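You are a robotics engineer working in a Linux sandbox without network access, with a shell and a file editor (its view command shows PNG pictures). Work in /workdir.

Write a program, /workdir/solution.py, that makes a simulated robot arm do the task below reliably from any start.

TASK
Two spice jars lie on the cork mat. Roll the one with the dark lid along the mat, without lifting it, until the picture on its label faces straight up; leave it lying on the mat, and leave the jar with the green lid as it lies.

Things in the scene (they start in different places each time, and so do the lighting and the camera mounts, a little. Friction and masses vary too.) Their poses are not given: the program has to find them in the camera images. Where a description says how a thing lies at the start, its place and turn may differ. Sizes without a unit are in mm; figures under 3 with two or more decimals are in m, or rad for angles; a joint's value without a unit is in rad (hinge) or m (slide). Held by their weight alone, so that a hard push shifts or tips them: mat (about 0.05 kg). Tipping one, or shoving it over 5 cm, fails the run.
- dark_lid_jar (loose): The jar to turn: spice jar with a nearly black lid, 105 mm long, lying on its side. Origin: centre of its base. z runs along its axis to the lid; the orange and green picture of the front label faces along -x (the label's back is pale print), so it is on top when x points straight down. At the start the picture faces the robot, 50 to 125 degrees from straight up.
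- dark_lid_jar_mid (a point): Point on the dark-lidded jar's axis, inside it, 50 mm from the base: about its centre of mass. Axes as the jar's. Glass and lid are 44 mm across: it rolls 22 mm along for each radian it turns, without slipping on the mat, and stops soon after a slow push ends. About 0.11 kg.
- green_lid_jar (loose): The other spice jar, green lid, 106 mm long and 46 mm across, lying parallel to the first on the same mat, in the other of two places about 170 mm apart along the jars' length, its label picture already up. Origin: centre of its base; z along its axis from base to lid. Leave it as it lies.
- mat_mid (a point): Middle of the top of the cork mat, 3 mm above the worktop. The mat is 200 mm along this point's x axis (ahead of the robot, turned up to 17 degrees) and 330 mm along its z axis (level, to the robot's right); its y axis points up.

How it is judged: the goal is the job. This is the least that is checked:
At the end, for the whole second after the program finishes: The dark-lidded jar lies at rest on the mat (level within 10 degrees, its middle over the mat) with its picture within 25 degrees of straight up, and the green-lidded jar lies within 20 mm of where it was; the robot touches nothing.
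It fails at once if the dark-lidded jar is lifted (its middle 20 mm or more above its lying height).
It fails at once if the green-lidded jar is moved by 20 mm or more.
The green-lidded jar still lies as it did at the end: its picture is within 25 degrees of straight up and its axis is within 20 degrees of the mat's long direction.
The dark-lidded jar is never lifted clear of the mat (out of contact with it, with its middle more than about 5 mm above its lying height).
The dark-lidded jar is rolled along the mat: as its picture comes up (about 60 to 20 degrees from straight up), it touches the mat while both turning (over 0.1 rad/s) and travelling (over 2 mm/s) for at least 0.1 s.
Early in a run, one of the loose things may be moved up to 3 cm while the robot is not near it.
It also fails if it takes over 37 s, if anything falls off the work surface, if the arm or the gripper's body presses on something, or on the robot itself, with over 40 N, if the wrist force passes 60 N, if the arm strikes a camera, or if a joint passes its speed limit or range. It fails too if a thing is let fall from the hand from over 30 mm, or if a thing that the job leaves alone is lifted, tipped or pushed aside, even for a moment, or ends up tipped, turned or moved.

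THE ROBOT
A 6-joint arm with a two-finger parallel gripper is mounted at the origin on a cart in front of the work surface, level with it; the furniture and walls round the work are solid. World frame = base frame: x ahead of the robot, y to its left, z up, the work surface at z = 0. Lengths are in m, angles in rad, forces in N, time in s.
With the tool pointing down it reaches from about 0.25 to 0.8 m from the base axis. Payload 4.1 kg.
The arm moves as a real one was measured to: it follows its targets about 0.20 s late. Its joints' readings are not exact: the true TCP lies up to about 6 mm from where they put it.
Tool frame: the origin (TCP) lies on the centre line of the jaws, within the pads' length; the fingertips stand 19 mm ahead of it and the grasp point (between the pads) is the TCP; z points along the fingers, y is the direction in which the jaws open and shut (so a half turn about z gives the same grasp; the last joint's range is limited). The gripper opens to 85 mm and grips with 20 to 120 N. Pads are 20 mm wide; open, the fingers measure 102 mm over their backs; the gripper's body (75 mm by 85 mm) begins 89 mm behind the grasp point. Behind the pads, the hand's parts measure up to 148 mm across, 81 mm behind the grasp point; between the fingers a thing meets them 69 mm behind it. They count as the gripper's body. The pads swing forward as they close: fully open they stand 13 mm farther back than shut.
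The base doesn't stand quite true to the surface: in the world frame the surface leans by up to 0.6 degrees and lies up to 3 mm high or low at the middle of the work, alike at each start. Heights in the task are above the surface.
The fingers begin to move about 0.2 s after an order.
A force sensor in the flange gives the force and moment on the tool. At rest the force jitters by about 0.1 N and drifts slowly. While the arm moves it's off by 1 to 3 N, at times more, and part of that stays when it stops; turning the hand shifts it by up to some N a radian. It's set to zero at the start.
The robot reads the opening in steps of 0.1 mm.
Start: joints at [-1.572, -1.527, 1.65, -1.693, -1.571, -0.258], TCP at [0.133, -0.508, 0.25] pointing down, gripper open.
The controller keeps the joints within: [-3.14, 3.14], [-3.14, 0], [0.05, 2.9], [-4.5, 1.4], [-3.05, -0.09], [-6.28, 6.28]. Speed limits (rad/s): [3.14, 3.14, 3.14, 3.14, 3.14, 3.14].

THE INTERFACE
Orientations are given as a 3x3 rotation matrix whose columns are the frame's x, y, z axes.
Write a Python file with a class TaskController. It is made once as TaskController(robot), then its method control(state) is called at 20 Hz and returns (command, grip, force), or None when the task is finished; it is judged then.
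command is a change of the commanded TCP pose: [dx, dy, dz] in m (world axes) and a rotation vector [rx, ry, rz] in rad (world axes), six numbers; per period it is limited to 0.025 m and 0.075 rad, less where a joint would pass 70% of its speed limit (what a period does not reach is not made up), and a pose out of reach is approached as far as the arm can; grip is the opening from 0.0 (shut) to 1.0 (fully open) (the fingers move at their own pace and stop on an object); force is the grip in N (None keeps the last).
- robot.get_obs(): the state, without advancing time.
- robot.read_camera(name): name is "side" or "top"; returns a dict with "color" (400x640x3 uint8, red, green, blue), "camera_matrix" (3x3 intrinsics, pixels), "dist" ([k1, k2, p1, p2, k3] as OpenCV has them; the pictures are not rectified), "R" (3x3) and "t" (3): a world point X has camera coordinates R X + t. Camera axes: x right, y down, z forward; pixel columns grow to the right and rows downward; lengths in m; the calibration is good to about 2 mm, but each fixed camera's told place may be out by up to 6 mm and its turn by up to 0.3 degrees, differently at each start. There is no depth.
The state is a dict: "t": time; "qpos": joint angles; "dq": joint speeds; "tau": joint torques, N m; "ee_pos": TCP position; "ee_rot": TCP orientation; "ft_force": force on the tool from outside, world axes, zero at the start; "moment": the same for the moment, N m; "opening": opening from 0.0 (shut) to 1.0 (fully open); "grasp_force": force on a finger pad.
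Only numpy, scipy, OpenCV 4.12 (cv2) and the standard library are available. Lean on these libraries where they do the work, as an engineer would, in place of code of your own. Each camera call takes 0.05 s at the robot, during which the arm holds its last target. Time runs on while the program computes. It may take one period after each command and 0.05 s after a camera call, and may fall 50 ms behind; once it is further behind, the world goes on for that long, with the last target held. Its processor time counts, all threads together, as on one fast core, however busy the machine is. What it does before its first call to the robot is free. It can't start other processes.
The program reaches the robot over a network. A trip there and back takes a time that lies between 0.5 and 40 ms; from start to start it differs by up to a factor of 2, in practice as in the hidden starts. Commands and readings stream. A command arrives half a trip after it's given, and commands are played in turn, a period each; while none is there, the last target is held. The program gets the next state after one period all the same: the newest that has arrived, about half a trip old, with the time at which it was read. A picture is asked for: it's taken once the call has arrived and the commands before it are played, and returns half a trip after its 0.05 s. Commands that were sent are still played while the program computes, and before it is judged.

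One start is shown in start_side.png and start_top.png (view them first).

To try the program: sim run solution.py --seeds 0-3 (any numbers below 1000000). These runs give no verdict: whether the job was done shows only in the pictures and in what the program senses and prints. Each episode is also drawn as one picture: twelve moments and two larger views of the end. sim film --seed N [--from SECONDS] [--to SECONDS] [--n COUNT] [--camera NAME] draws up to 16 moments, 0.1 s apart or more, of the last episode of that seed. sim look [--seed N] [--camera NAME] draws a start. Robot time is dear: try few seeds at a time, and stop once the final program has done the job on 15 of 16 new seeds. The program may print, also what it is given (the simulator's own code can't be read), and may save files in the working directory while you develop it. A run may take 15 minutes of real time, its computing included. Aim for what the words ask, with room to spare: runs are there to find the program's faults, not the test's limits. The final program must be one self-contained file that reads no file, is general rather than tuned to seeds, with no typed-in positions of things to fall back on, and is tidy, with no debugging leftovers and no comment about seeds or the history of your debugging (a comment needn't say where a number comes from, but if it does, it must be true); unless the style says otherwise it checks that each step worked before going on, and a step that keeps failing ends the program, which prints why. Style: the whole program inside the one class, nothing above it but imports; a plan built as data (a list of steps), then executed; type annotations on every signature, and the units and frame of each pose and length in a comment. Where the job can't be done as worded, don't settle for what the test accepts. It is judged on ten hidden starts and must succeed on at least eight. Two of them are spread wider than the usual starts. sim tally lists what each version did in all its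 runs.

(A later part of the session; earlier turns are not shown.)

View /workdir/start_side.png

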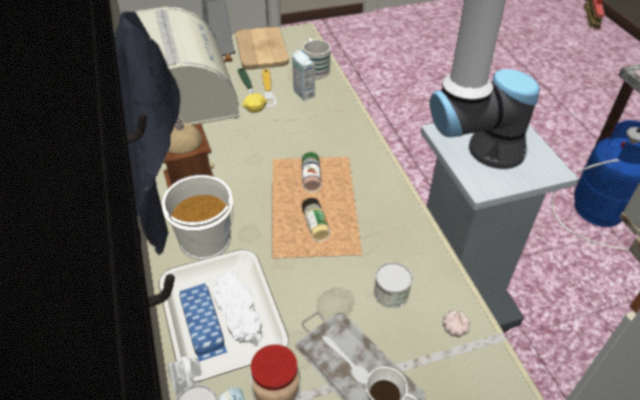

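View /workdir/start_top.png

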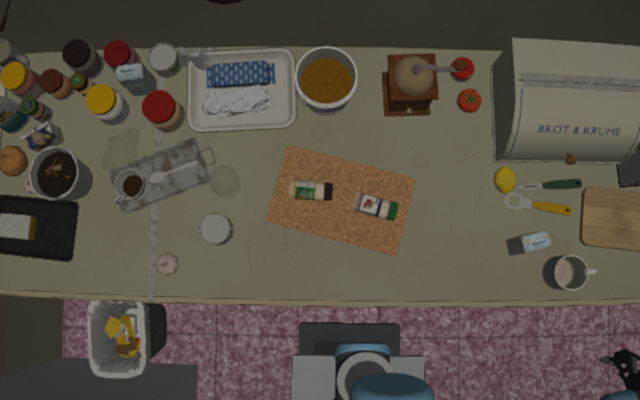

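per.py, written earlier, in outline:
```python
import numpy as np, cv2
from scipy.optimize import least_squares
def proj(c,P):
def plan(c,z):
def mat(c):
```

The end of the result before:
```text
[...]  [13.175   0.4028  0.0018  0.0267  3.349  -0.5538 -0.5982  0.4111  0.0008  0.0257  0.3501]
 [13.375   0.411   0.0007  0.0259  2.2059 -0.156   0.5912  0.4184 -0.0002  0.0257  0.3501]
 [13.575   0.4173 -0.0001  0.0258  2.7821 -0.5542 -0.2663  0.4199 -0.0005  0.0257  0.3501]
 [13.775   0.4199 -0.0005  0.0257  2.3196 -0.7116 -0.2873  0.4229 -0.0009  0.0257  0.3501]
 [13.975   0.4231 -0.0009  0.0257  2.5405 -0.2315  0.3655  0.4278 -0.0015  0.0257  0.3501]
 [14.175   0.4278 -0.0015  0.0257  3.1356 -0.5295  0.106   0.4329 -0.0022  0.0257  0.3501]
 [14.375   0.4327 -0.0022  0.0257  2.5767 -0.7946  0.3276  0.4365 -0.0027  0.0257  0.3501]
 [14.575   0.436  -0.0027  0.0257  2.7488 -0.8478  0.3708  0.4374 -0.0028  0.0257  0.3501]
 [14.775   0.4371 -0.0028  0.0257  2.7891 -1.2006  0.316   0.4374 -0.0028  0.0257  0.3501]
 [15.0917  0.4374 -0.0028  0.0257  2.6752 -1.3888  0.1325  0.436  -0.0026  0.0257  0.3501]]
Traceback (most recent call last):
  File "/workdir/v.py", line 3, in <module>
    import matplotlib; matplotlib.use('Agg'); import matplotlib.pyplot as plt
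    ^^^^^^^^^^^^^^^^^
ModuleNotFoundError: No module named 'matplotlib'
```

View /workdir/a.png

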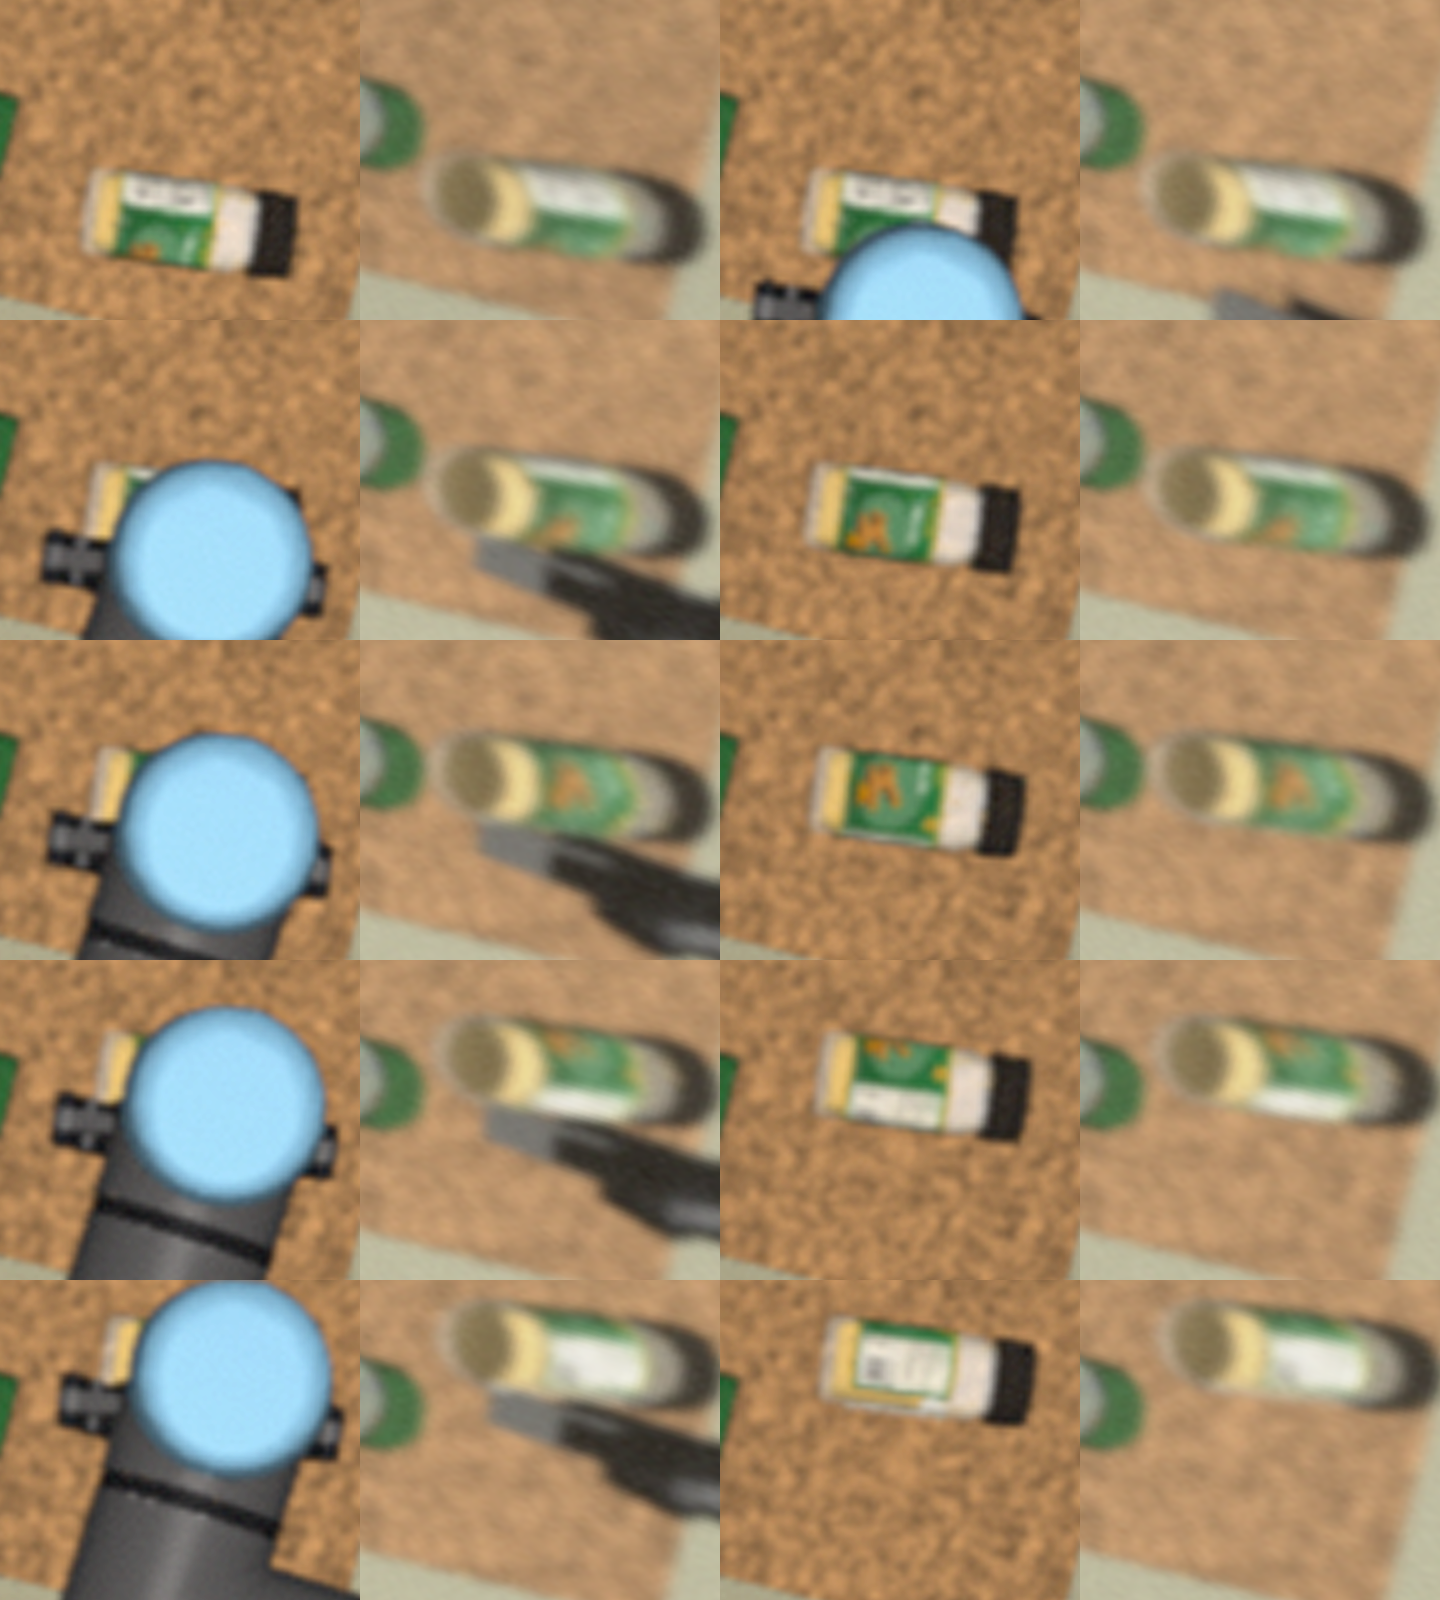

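```bash
cd /workdir; cat > fit.py <<'E'
from per import *
import pickle,glob,time
HALF=np.radians(57)
def fit(c,M,j,th=None,half=HALF,dbg=None):
    ax=np.array([np.cos(j[2]),np.sin(j[2]),0]);f=np.array([-ax[1],ax[0],0]);o=np.r_[j[:2],ZA]
    cor=np.array([o+ax*a+f*b+[0,0,h] for a in(-.058,.062) for b in(-.03,.03) for h in(0,.015)])
    uv=proj(c,cor);u0,v0=np.floor(uv.min(0)).astype(int)-2;u1,v1=np.ceil(uv.max(0)).astype(int)+3
    U,V=np.meshgrid(np.arange(u0,u1),np.arange(v0,v1))
    mask=np.zeros(U.shape,np.uint8);cv2.fillConvexPoly(mask,cv2.convexHull((uv-[u0,v0]).round().astype(np.int32)),1);mask=mask>0
    S=2;h,w=U.shape
    Us,Vs=np.meshgrid(u0+(np.arange(w*S)+.5)/S-.5,v0+(np.arange(h*S)+.5)/S-.5)
    n=cv2.undistortPoints(np.dstack([Us,Vs]).reshape(-1,1,2),c['camera_matrix'],c['dist']).reshape(h*S,w*S,2)
    ray=np.dstack([n,np.ones((h*S,w*S))])@c['R'];eye=-c['R'].T@c['t']
    img=c['color'][v0:v1,u0:u1].astype(float)
    g=(eye+ray*((.003-eye[2])/ray[...,2:]))[...,:2]-M[0];a=M[1]
    onmat=(abs(g@[np.cos(a),np.sin(a)])<.1)&(abs(g@[-np.sin(a),np.cos(a)])<.165)
    sm=lambda d:np.clip(.5+d/.0015,0,1)
    def layers(p):
        F=np.array([[np.cos(p[2]),np.sin(p[2]),0],[-np.sin(p[2]),np.cos(p[2]),0],[0,0,1]])
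        e=F@(eye-np.r_[p[:2],ZA]);d=ray@F.T;d=d/np.linalg.norm(d[...,1:],axis=2,keepdims=True)
        t=-(d[...,1:]@e[1:]);miss=abs(e[1]*d[...,2]-e[2]*d[...,1])
        dep=np.sqrt(np.maximum(R*R-miss**2,0));q=e+d*(t-dep)[...,None]
        s=q[...,0]+.05;sb=s+2*dep*d[...,0]
        phi=(np.arctan2(q[...,1],q[...,2])-p[3]+np.pi)%(2*np.pi)-np.pi
        body=sm(R-miss)*sm(np.maximum(s,sb))*sm(.105-np.minimum(s,sb))
        st=[np.ones_like(s)]+[sm(s-b) for b in(.005,.018,.064,.067,.086)]+[0*s]
        B=[body*(x-y) for x,y in zip(st,st[1:])]
        lab=B.pop(2);fr=sm((half-abs(phi))*R)
        ora=sm(.009-np.hypot(phi*R,s-.034))
        L=np.dstack([lab*fr*(1-ora),lab*(1-fr),lab*ora,*B,(1-body)*onmat,(1-body)*~onmat]).astype(np.float32)
        return cv2.GaussianBlur(cv2.resize(L,(w,h),interpolation=cv2.INTER_AREA),(5,5),.7)
    def sol(p):
        A=layers(p)[mask].astype(float);y=img[mask];m=y.mean(0)
        C=np.linalg.solve(A.T@A+.05*np.eye(A.shape[1]),A.T@(y-m))+m
        return A@C-y,C
    if th is None:
        best=[]
        for t in np.radians(np.arange(-150,151,20)):
            r,C=sol(np.r_[j[:3],t]);best.append((np.sum(r*r)+1e9*(C[0,0]>C[1,0]),t))
        th=min(best)[1]
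    p0=np.r_[j[:3],th];sc=np.array([.001,.001,.02,.05])
    r=least_squares(lambda x:sol(p0+(x-1)*sc)[0].ravel(),np.ones(4),diff_step=.05,max_nfev=15,xtol=1e-2,jac=lambda x:np.stack([(sol(p0+(x-1+.1*e)*sc)[0]-sol(p0+(x-1-.1*e)*sc)[0]).ravel()/.2 for e in np.eye(4)],1))
    p=p0+(r.x-1)*sc;res,C=sol(p)
    if dbg is not None: dbg.append(cv2.resize(np.hstack([img*mask[...,None],(layers(p)@C)*mask[...,None]]),(720,240),interpolation=cv2.INTER_NEAREST))
    return p,1-np.sum(res**2)/np.sum((img[mask]-img[mask].mean(0))**2),C
def unwrap(c,p):
    ax=np.array([np.cos(p[2]),np.sin(p[2]),0]);f=np.array([-ax[1],ax[0],0]);o=np.r_[p[:2],ZA]
    ph,s=np.meshgrid(np.radians(np.arange(-180,180,.5))+p[3],np.arange(-.005,.11,.0005))
    N=np.sin(ph)[...,None]*f+np.cos(ph)[...,None]*[0,0,1.]
    P=o+(s-.05)[...,None]*ax+R*N;v=-c['R'].T@c['t']-o;v/=np.linalg.norm(v)
    im=cv2.remap(c['color'],proj(c,P),None,cv2.INTER_CUBIC)*((N@v)>.25)[...,None]
    im=np.clip(im*1.4,0,255);im[::4,::60]=(255,0,255);im[10::20,::8]=(0,255,255)
    return im
if __name__=='__main__':
    cs=[pickle.load(open(f,'rb'))['top'] for f in sorted(glob.glob('data/c*.pkl'))]
    cs+=[[p['top']] for p in pickle.load(open('data/e_436.pkl','rb'))['pics'] if p['tag']=='look']
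    dbg=[];un=[]
    for cc in cs:
      for i,c in enumerate(cc[:2]):
        t=time.time();M=mat(c);j,_=coarse(c,M);p,r2,C=fit(c,M,j,dbg=dbg if i==0 else None)
        print(np.round((p[:2]-j[:2])*1000,1),np.round(p[:2],4),np.degrees([j[2],*p[2:]]).round(1),round(r2,3),C[:3].round().tolist(),round(time.time()-t,2))
      un.append(unwrap(c,p))
    cv2.imwrite('a.png',np.vstack([np.hstack(un[i:i+2]) for i in range(0,10,2)])[...,::-1].astype(np.uint8))
    cv2.imwrite('b.png',np.clip(1.4*np.vstack([np.hstack(dbg[i:i+2]) for i in range(0,10,2)]),0,255)[...,::-1].astype(np.uint8))
E
OMP_NUM_THREADS=1 python3 fit.py
```

View /workdir/a.png

View /workdir/b.png

```text
[-3.8 -0.8] [0.6619 0.0747] [-78.9 -74.3 -65.9] 0.907 [[45.0, 74.0, 43.0], [128.0, 127.0, 112.0], [67.0, 56.0, 33.0]] 0.2
[-2.2 -0.3] [0.662  0.0747] [-77.4 -74.3 -65.9] 0.906 [[45.0, 74.0, 43.0], [128.0, 127.0, 112.0], [67.0, 56.0, 34.0]] 0.18
[-1.2  0.8] [ 0.5497 -0.192 ] [-107.1 -105.3  -89.2] 0.88 [[38.0, 66.0, 40.0], [127.0, 124.0, 112.0], [52.0, 45.0, 33.0]] 0.19
[-1.9  0.9] [ 0.5497 -0.192 ] [-107.7 -105.2  -88.9] 0.881 [[38.0, 66.0, 40.0], [127.0, 124.0, 112.0], [54.0, 46.0, 35.0]] 0.21
[-1.6  0.9] [ 0.5806 -0.1822] [-100.4  -98.9  -46.8] 0.861 [[53.0, 83.0, 53.0], [120.0, 120.0, 112.0], [87.0, 70.0, 41.0]] 0.21
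[-1.5  1. ] [ 0.5806 -0.1822] [-100.4  -99.   -46.8] 0.861 [[53.0, 83.0, 53.0], [120.0, 120.0, 112.0], [87.0, 69.0, 41.0]] 0.21
[-3.6  0.5] [ 0.5074 -0.0928] [-84.9 -82.9 -38.8] 0.857 [[53.0, 83.0, 52.0], [125.0, 125.0, 114.0], [94.0, 75.0, 42.0]] 0.14
[-3.9  0.6] [ 0.5074 -0.0928] [-85.2 -82.8 -38.6] 0.856 [[53.0, 83.0, 52.0], [125.0, 125.0, 114.0], [94.0, 75.0, 42.0]] 0.15
[-1.9 -0. ] [ 0.4345 -0.0027] [-97.8 -97.3 -45.8] 0.88 [[50.0, 82.0, 51.0], [124.0, 124.0, 115.0], [92.0, 77.0, 45.0]] 0.17
[-1.9  0. ] [ 0.4344 -0.0026] [-97.8 -97.3 -45.6] 0.88 [[50.0, 82.0, 51.0], [124.0, 124.0, 115.0], [92.0, 77.0, 45.0]] 0.17
[ 0.8 -2.3] [0.5518 0.0739] [-110.5 -111.6  -36.5] 0.879 [[51.0, 79.0, 50.0], [122.0, 123.0, 116.0], [98.0, 81.0, 47.0]] 0.25
[ 1.  -2.2] [0.5518 0.0739] [-110.3 -111.6  -36.6] 0.88 [[51.0, 79.0, 50.0], [121.0, 123.0, 116.0], [98.0, 81.0, 47.0]] 0.22
[-0.8  0. ] [ 0.4479 -0.0043] [-97.8 -97.9 -20. ] 0.85 [[56.0, 83.0, 51.0], [101.0, 109.0, 96.0], [111.0, 82.0, 43.0]] 0.18
[-0.2 -0.1] [ 0.4665 -0.0067] [-98.  -98.1 -83.3] 0.843 [[55.0, 83.0, 54.0], [74.0, 84.0, 50.0], [92.0, 96.0, 96.0]] 0.18
[-0.3 -0.3] [ 0.4852 -0.0094] [-99.5 -99.4  40.4] 0.893 [[54.0, 80.0, 48.0], [135.0, 134.0, 122.0], [102.0, 79.0, 42.0]] 0.18
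[-0.5 -0.2] [ 0.5016 -0.012 ] [-98.2 -98.5  92.3] 0.877 [[41.0, 71.0, 40.0], [133.0, 129.0, 113.0], [127.0, 52.0, 47.0]] 0.16
```

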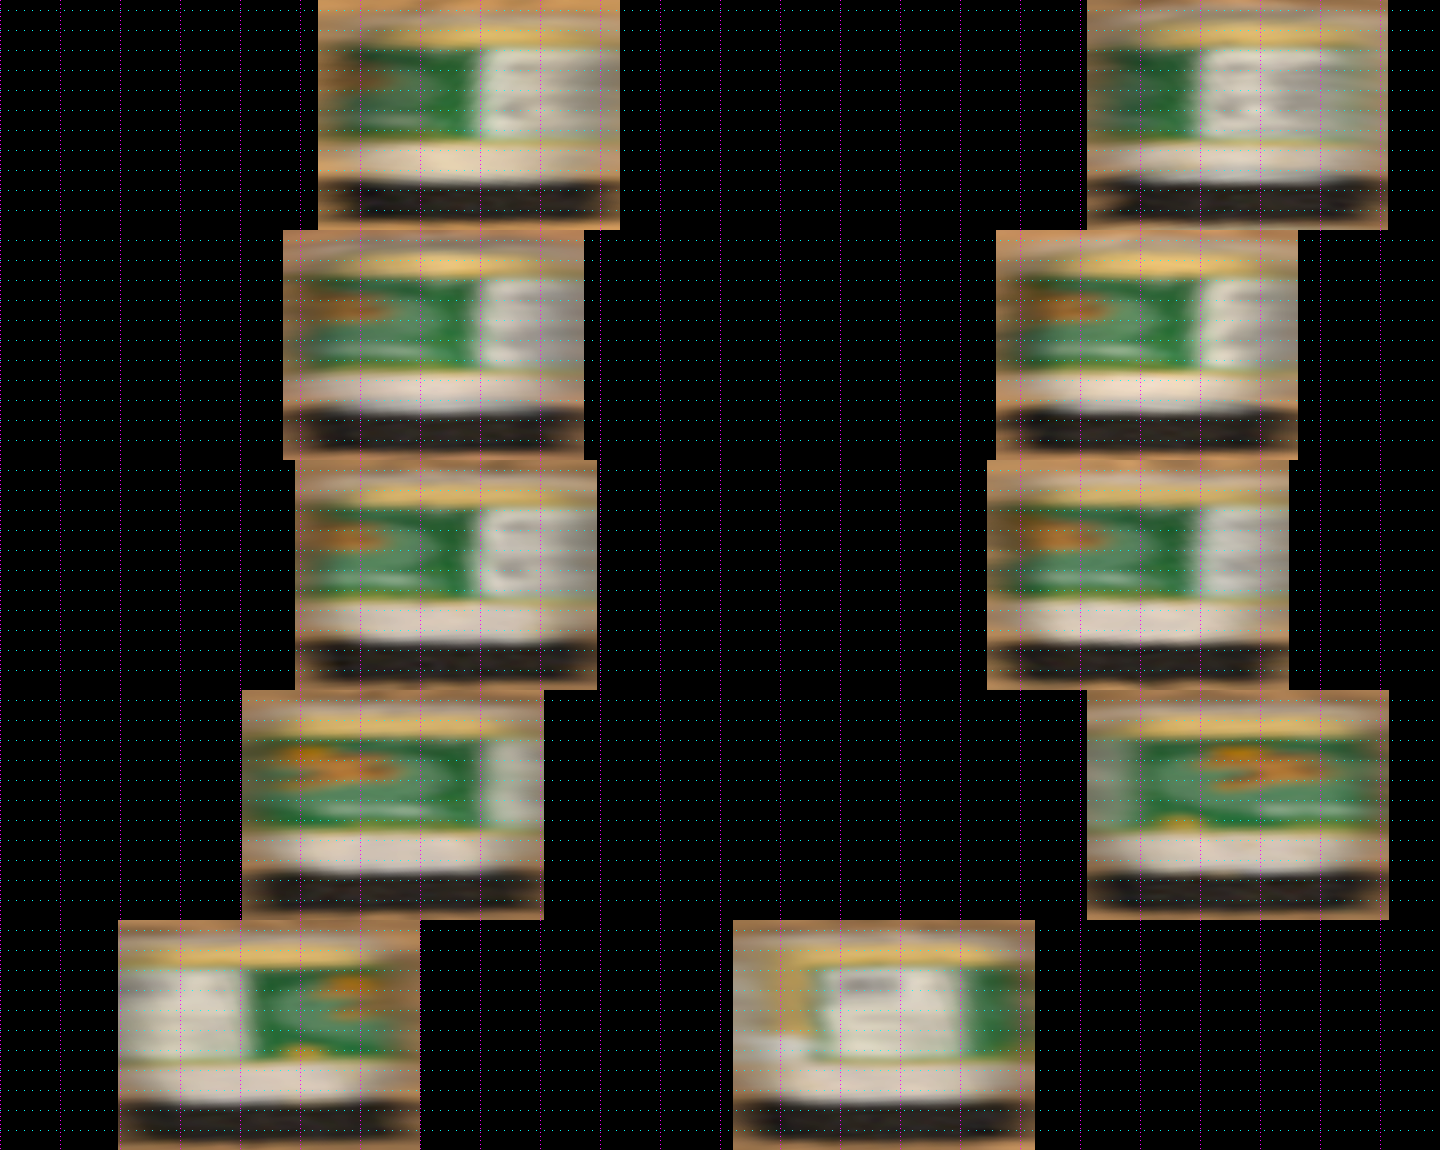

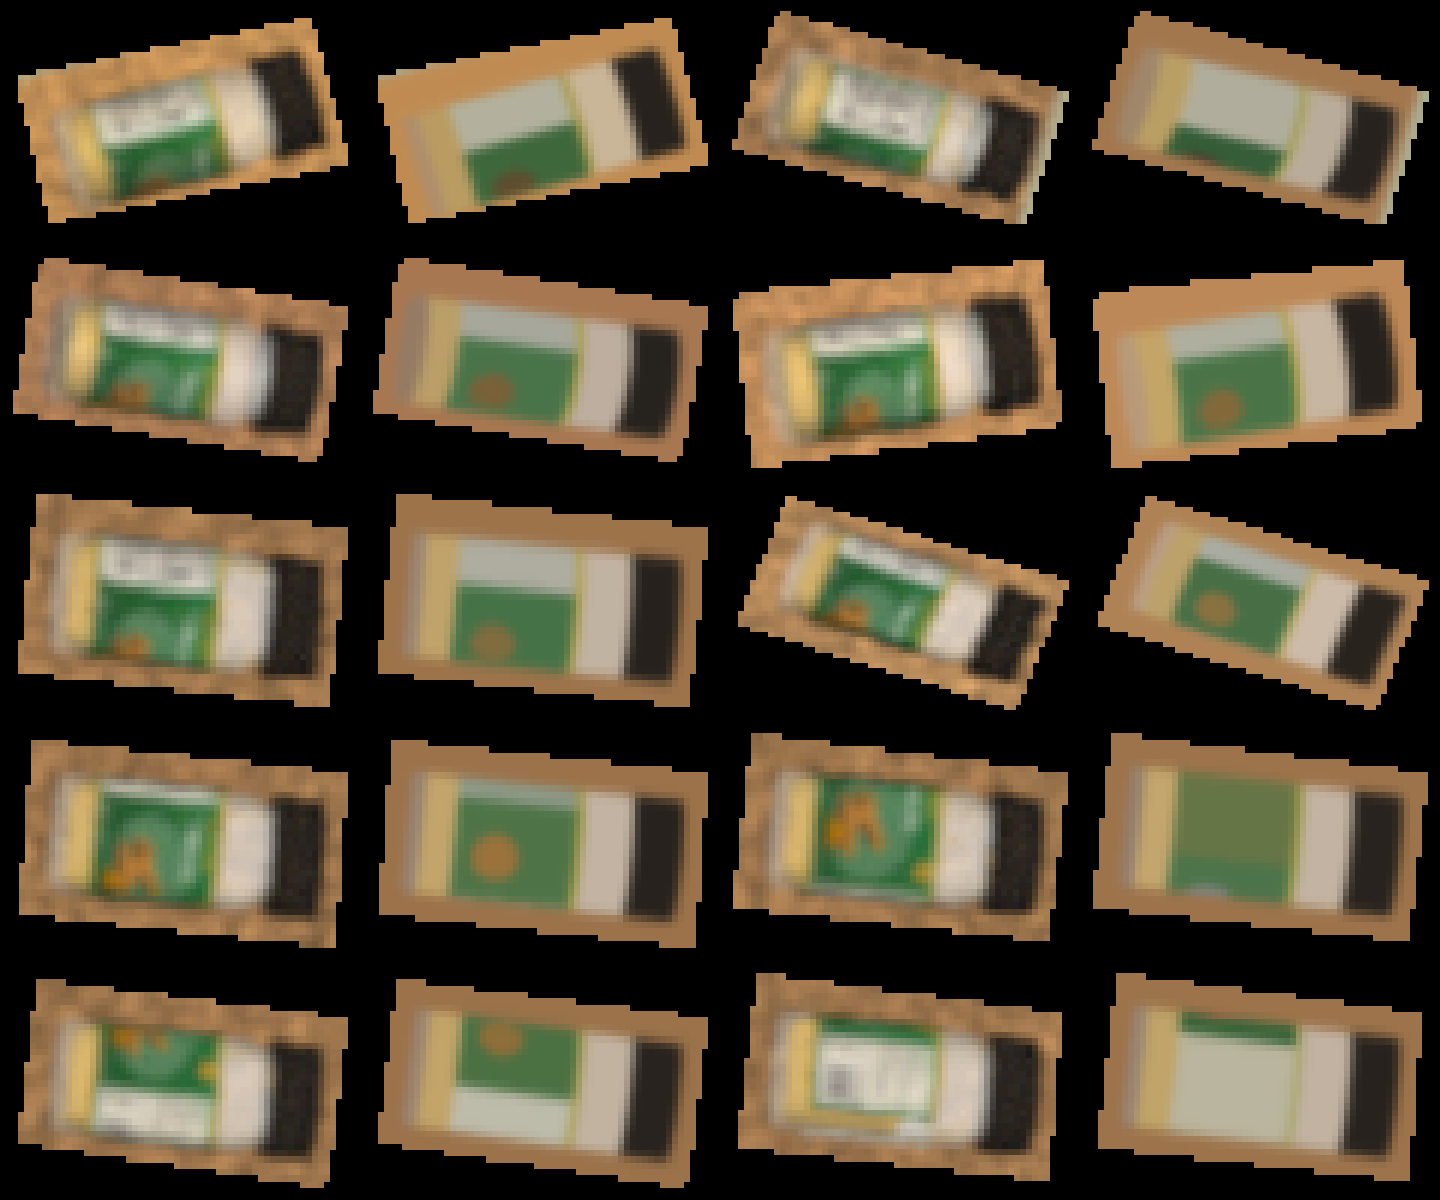

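```bash
cd /workdir; mkdir -p looks; for s in $(seq 100 147); do p=$(sim look --seed $s --camera top | sed 's/picture: //'); mv $p looks/$s.png; done; python3 - <<'E'
import cv2,numpy as np,glob
fs=sorted(glob.glob('looks/*.png'));print(cv2.imread(fs[0]).shape)
im=[cv2.convertScaleAbs(cv2.resize(cv2.imread(f),(640,400))[40:300,190:490],alpha=1.3) for f in fs]
cv2.imwrite('a.png',np.vstack([np.hstack(im[i:i+6]) for i in range(0,48,6)]))
E
```

View /workdir/a.png

```text
(400, 640, 3)
```

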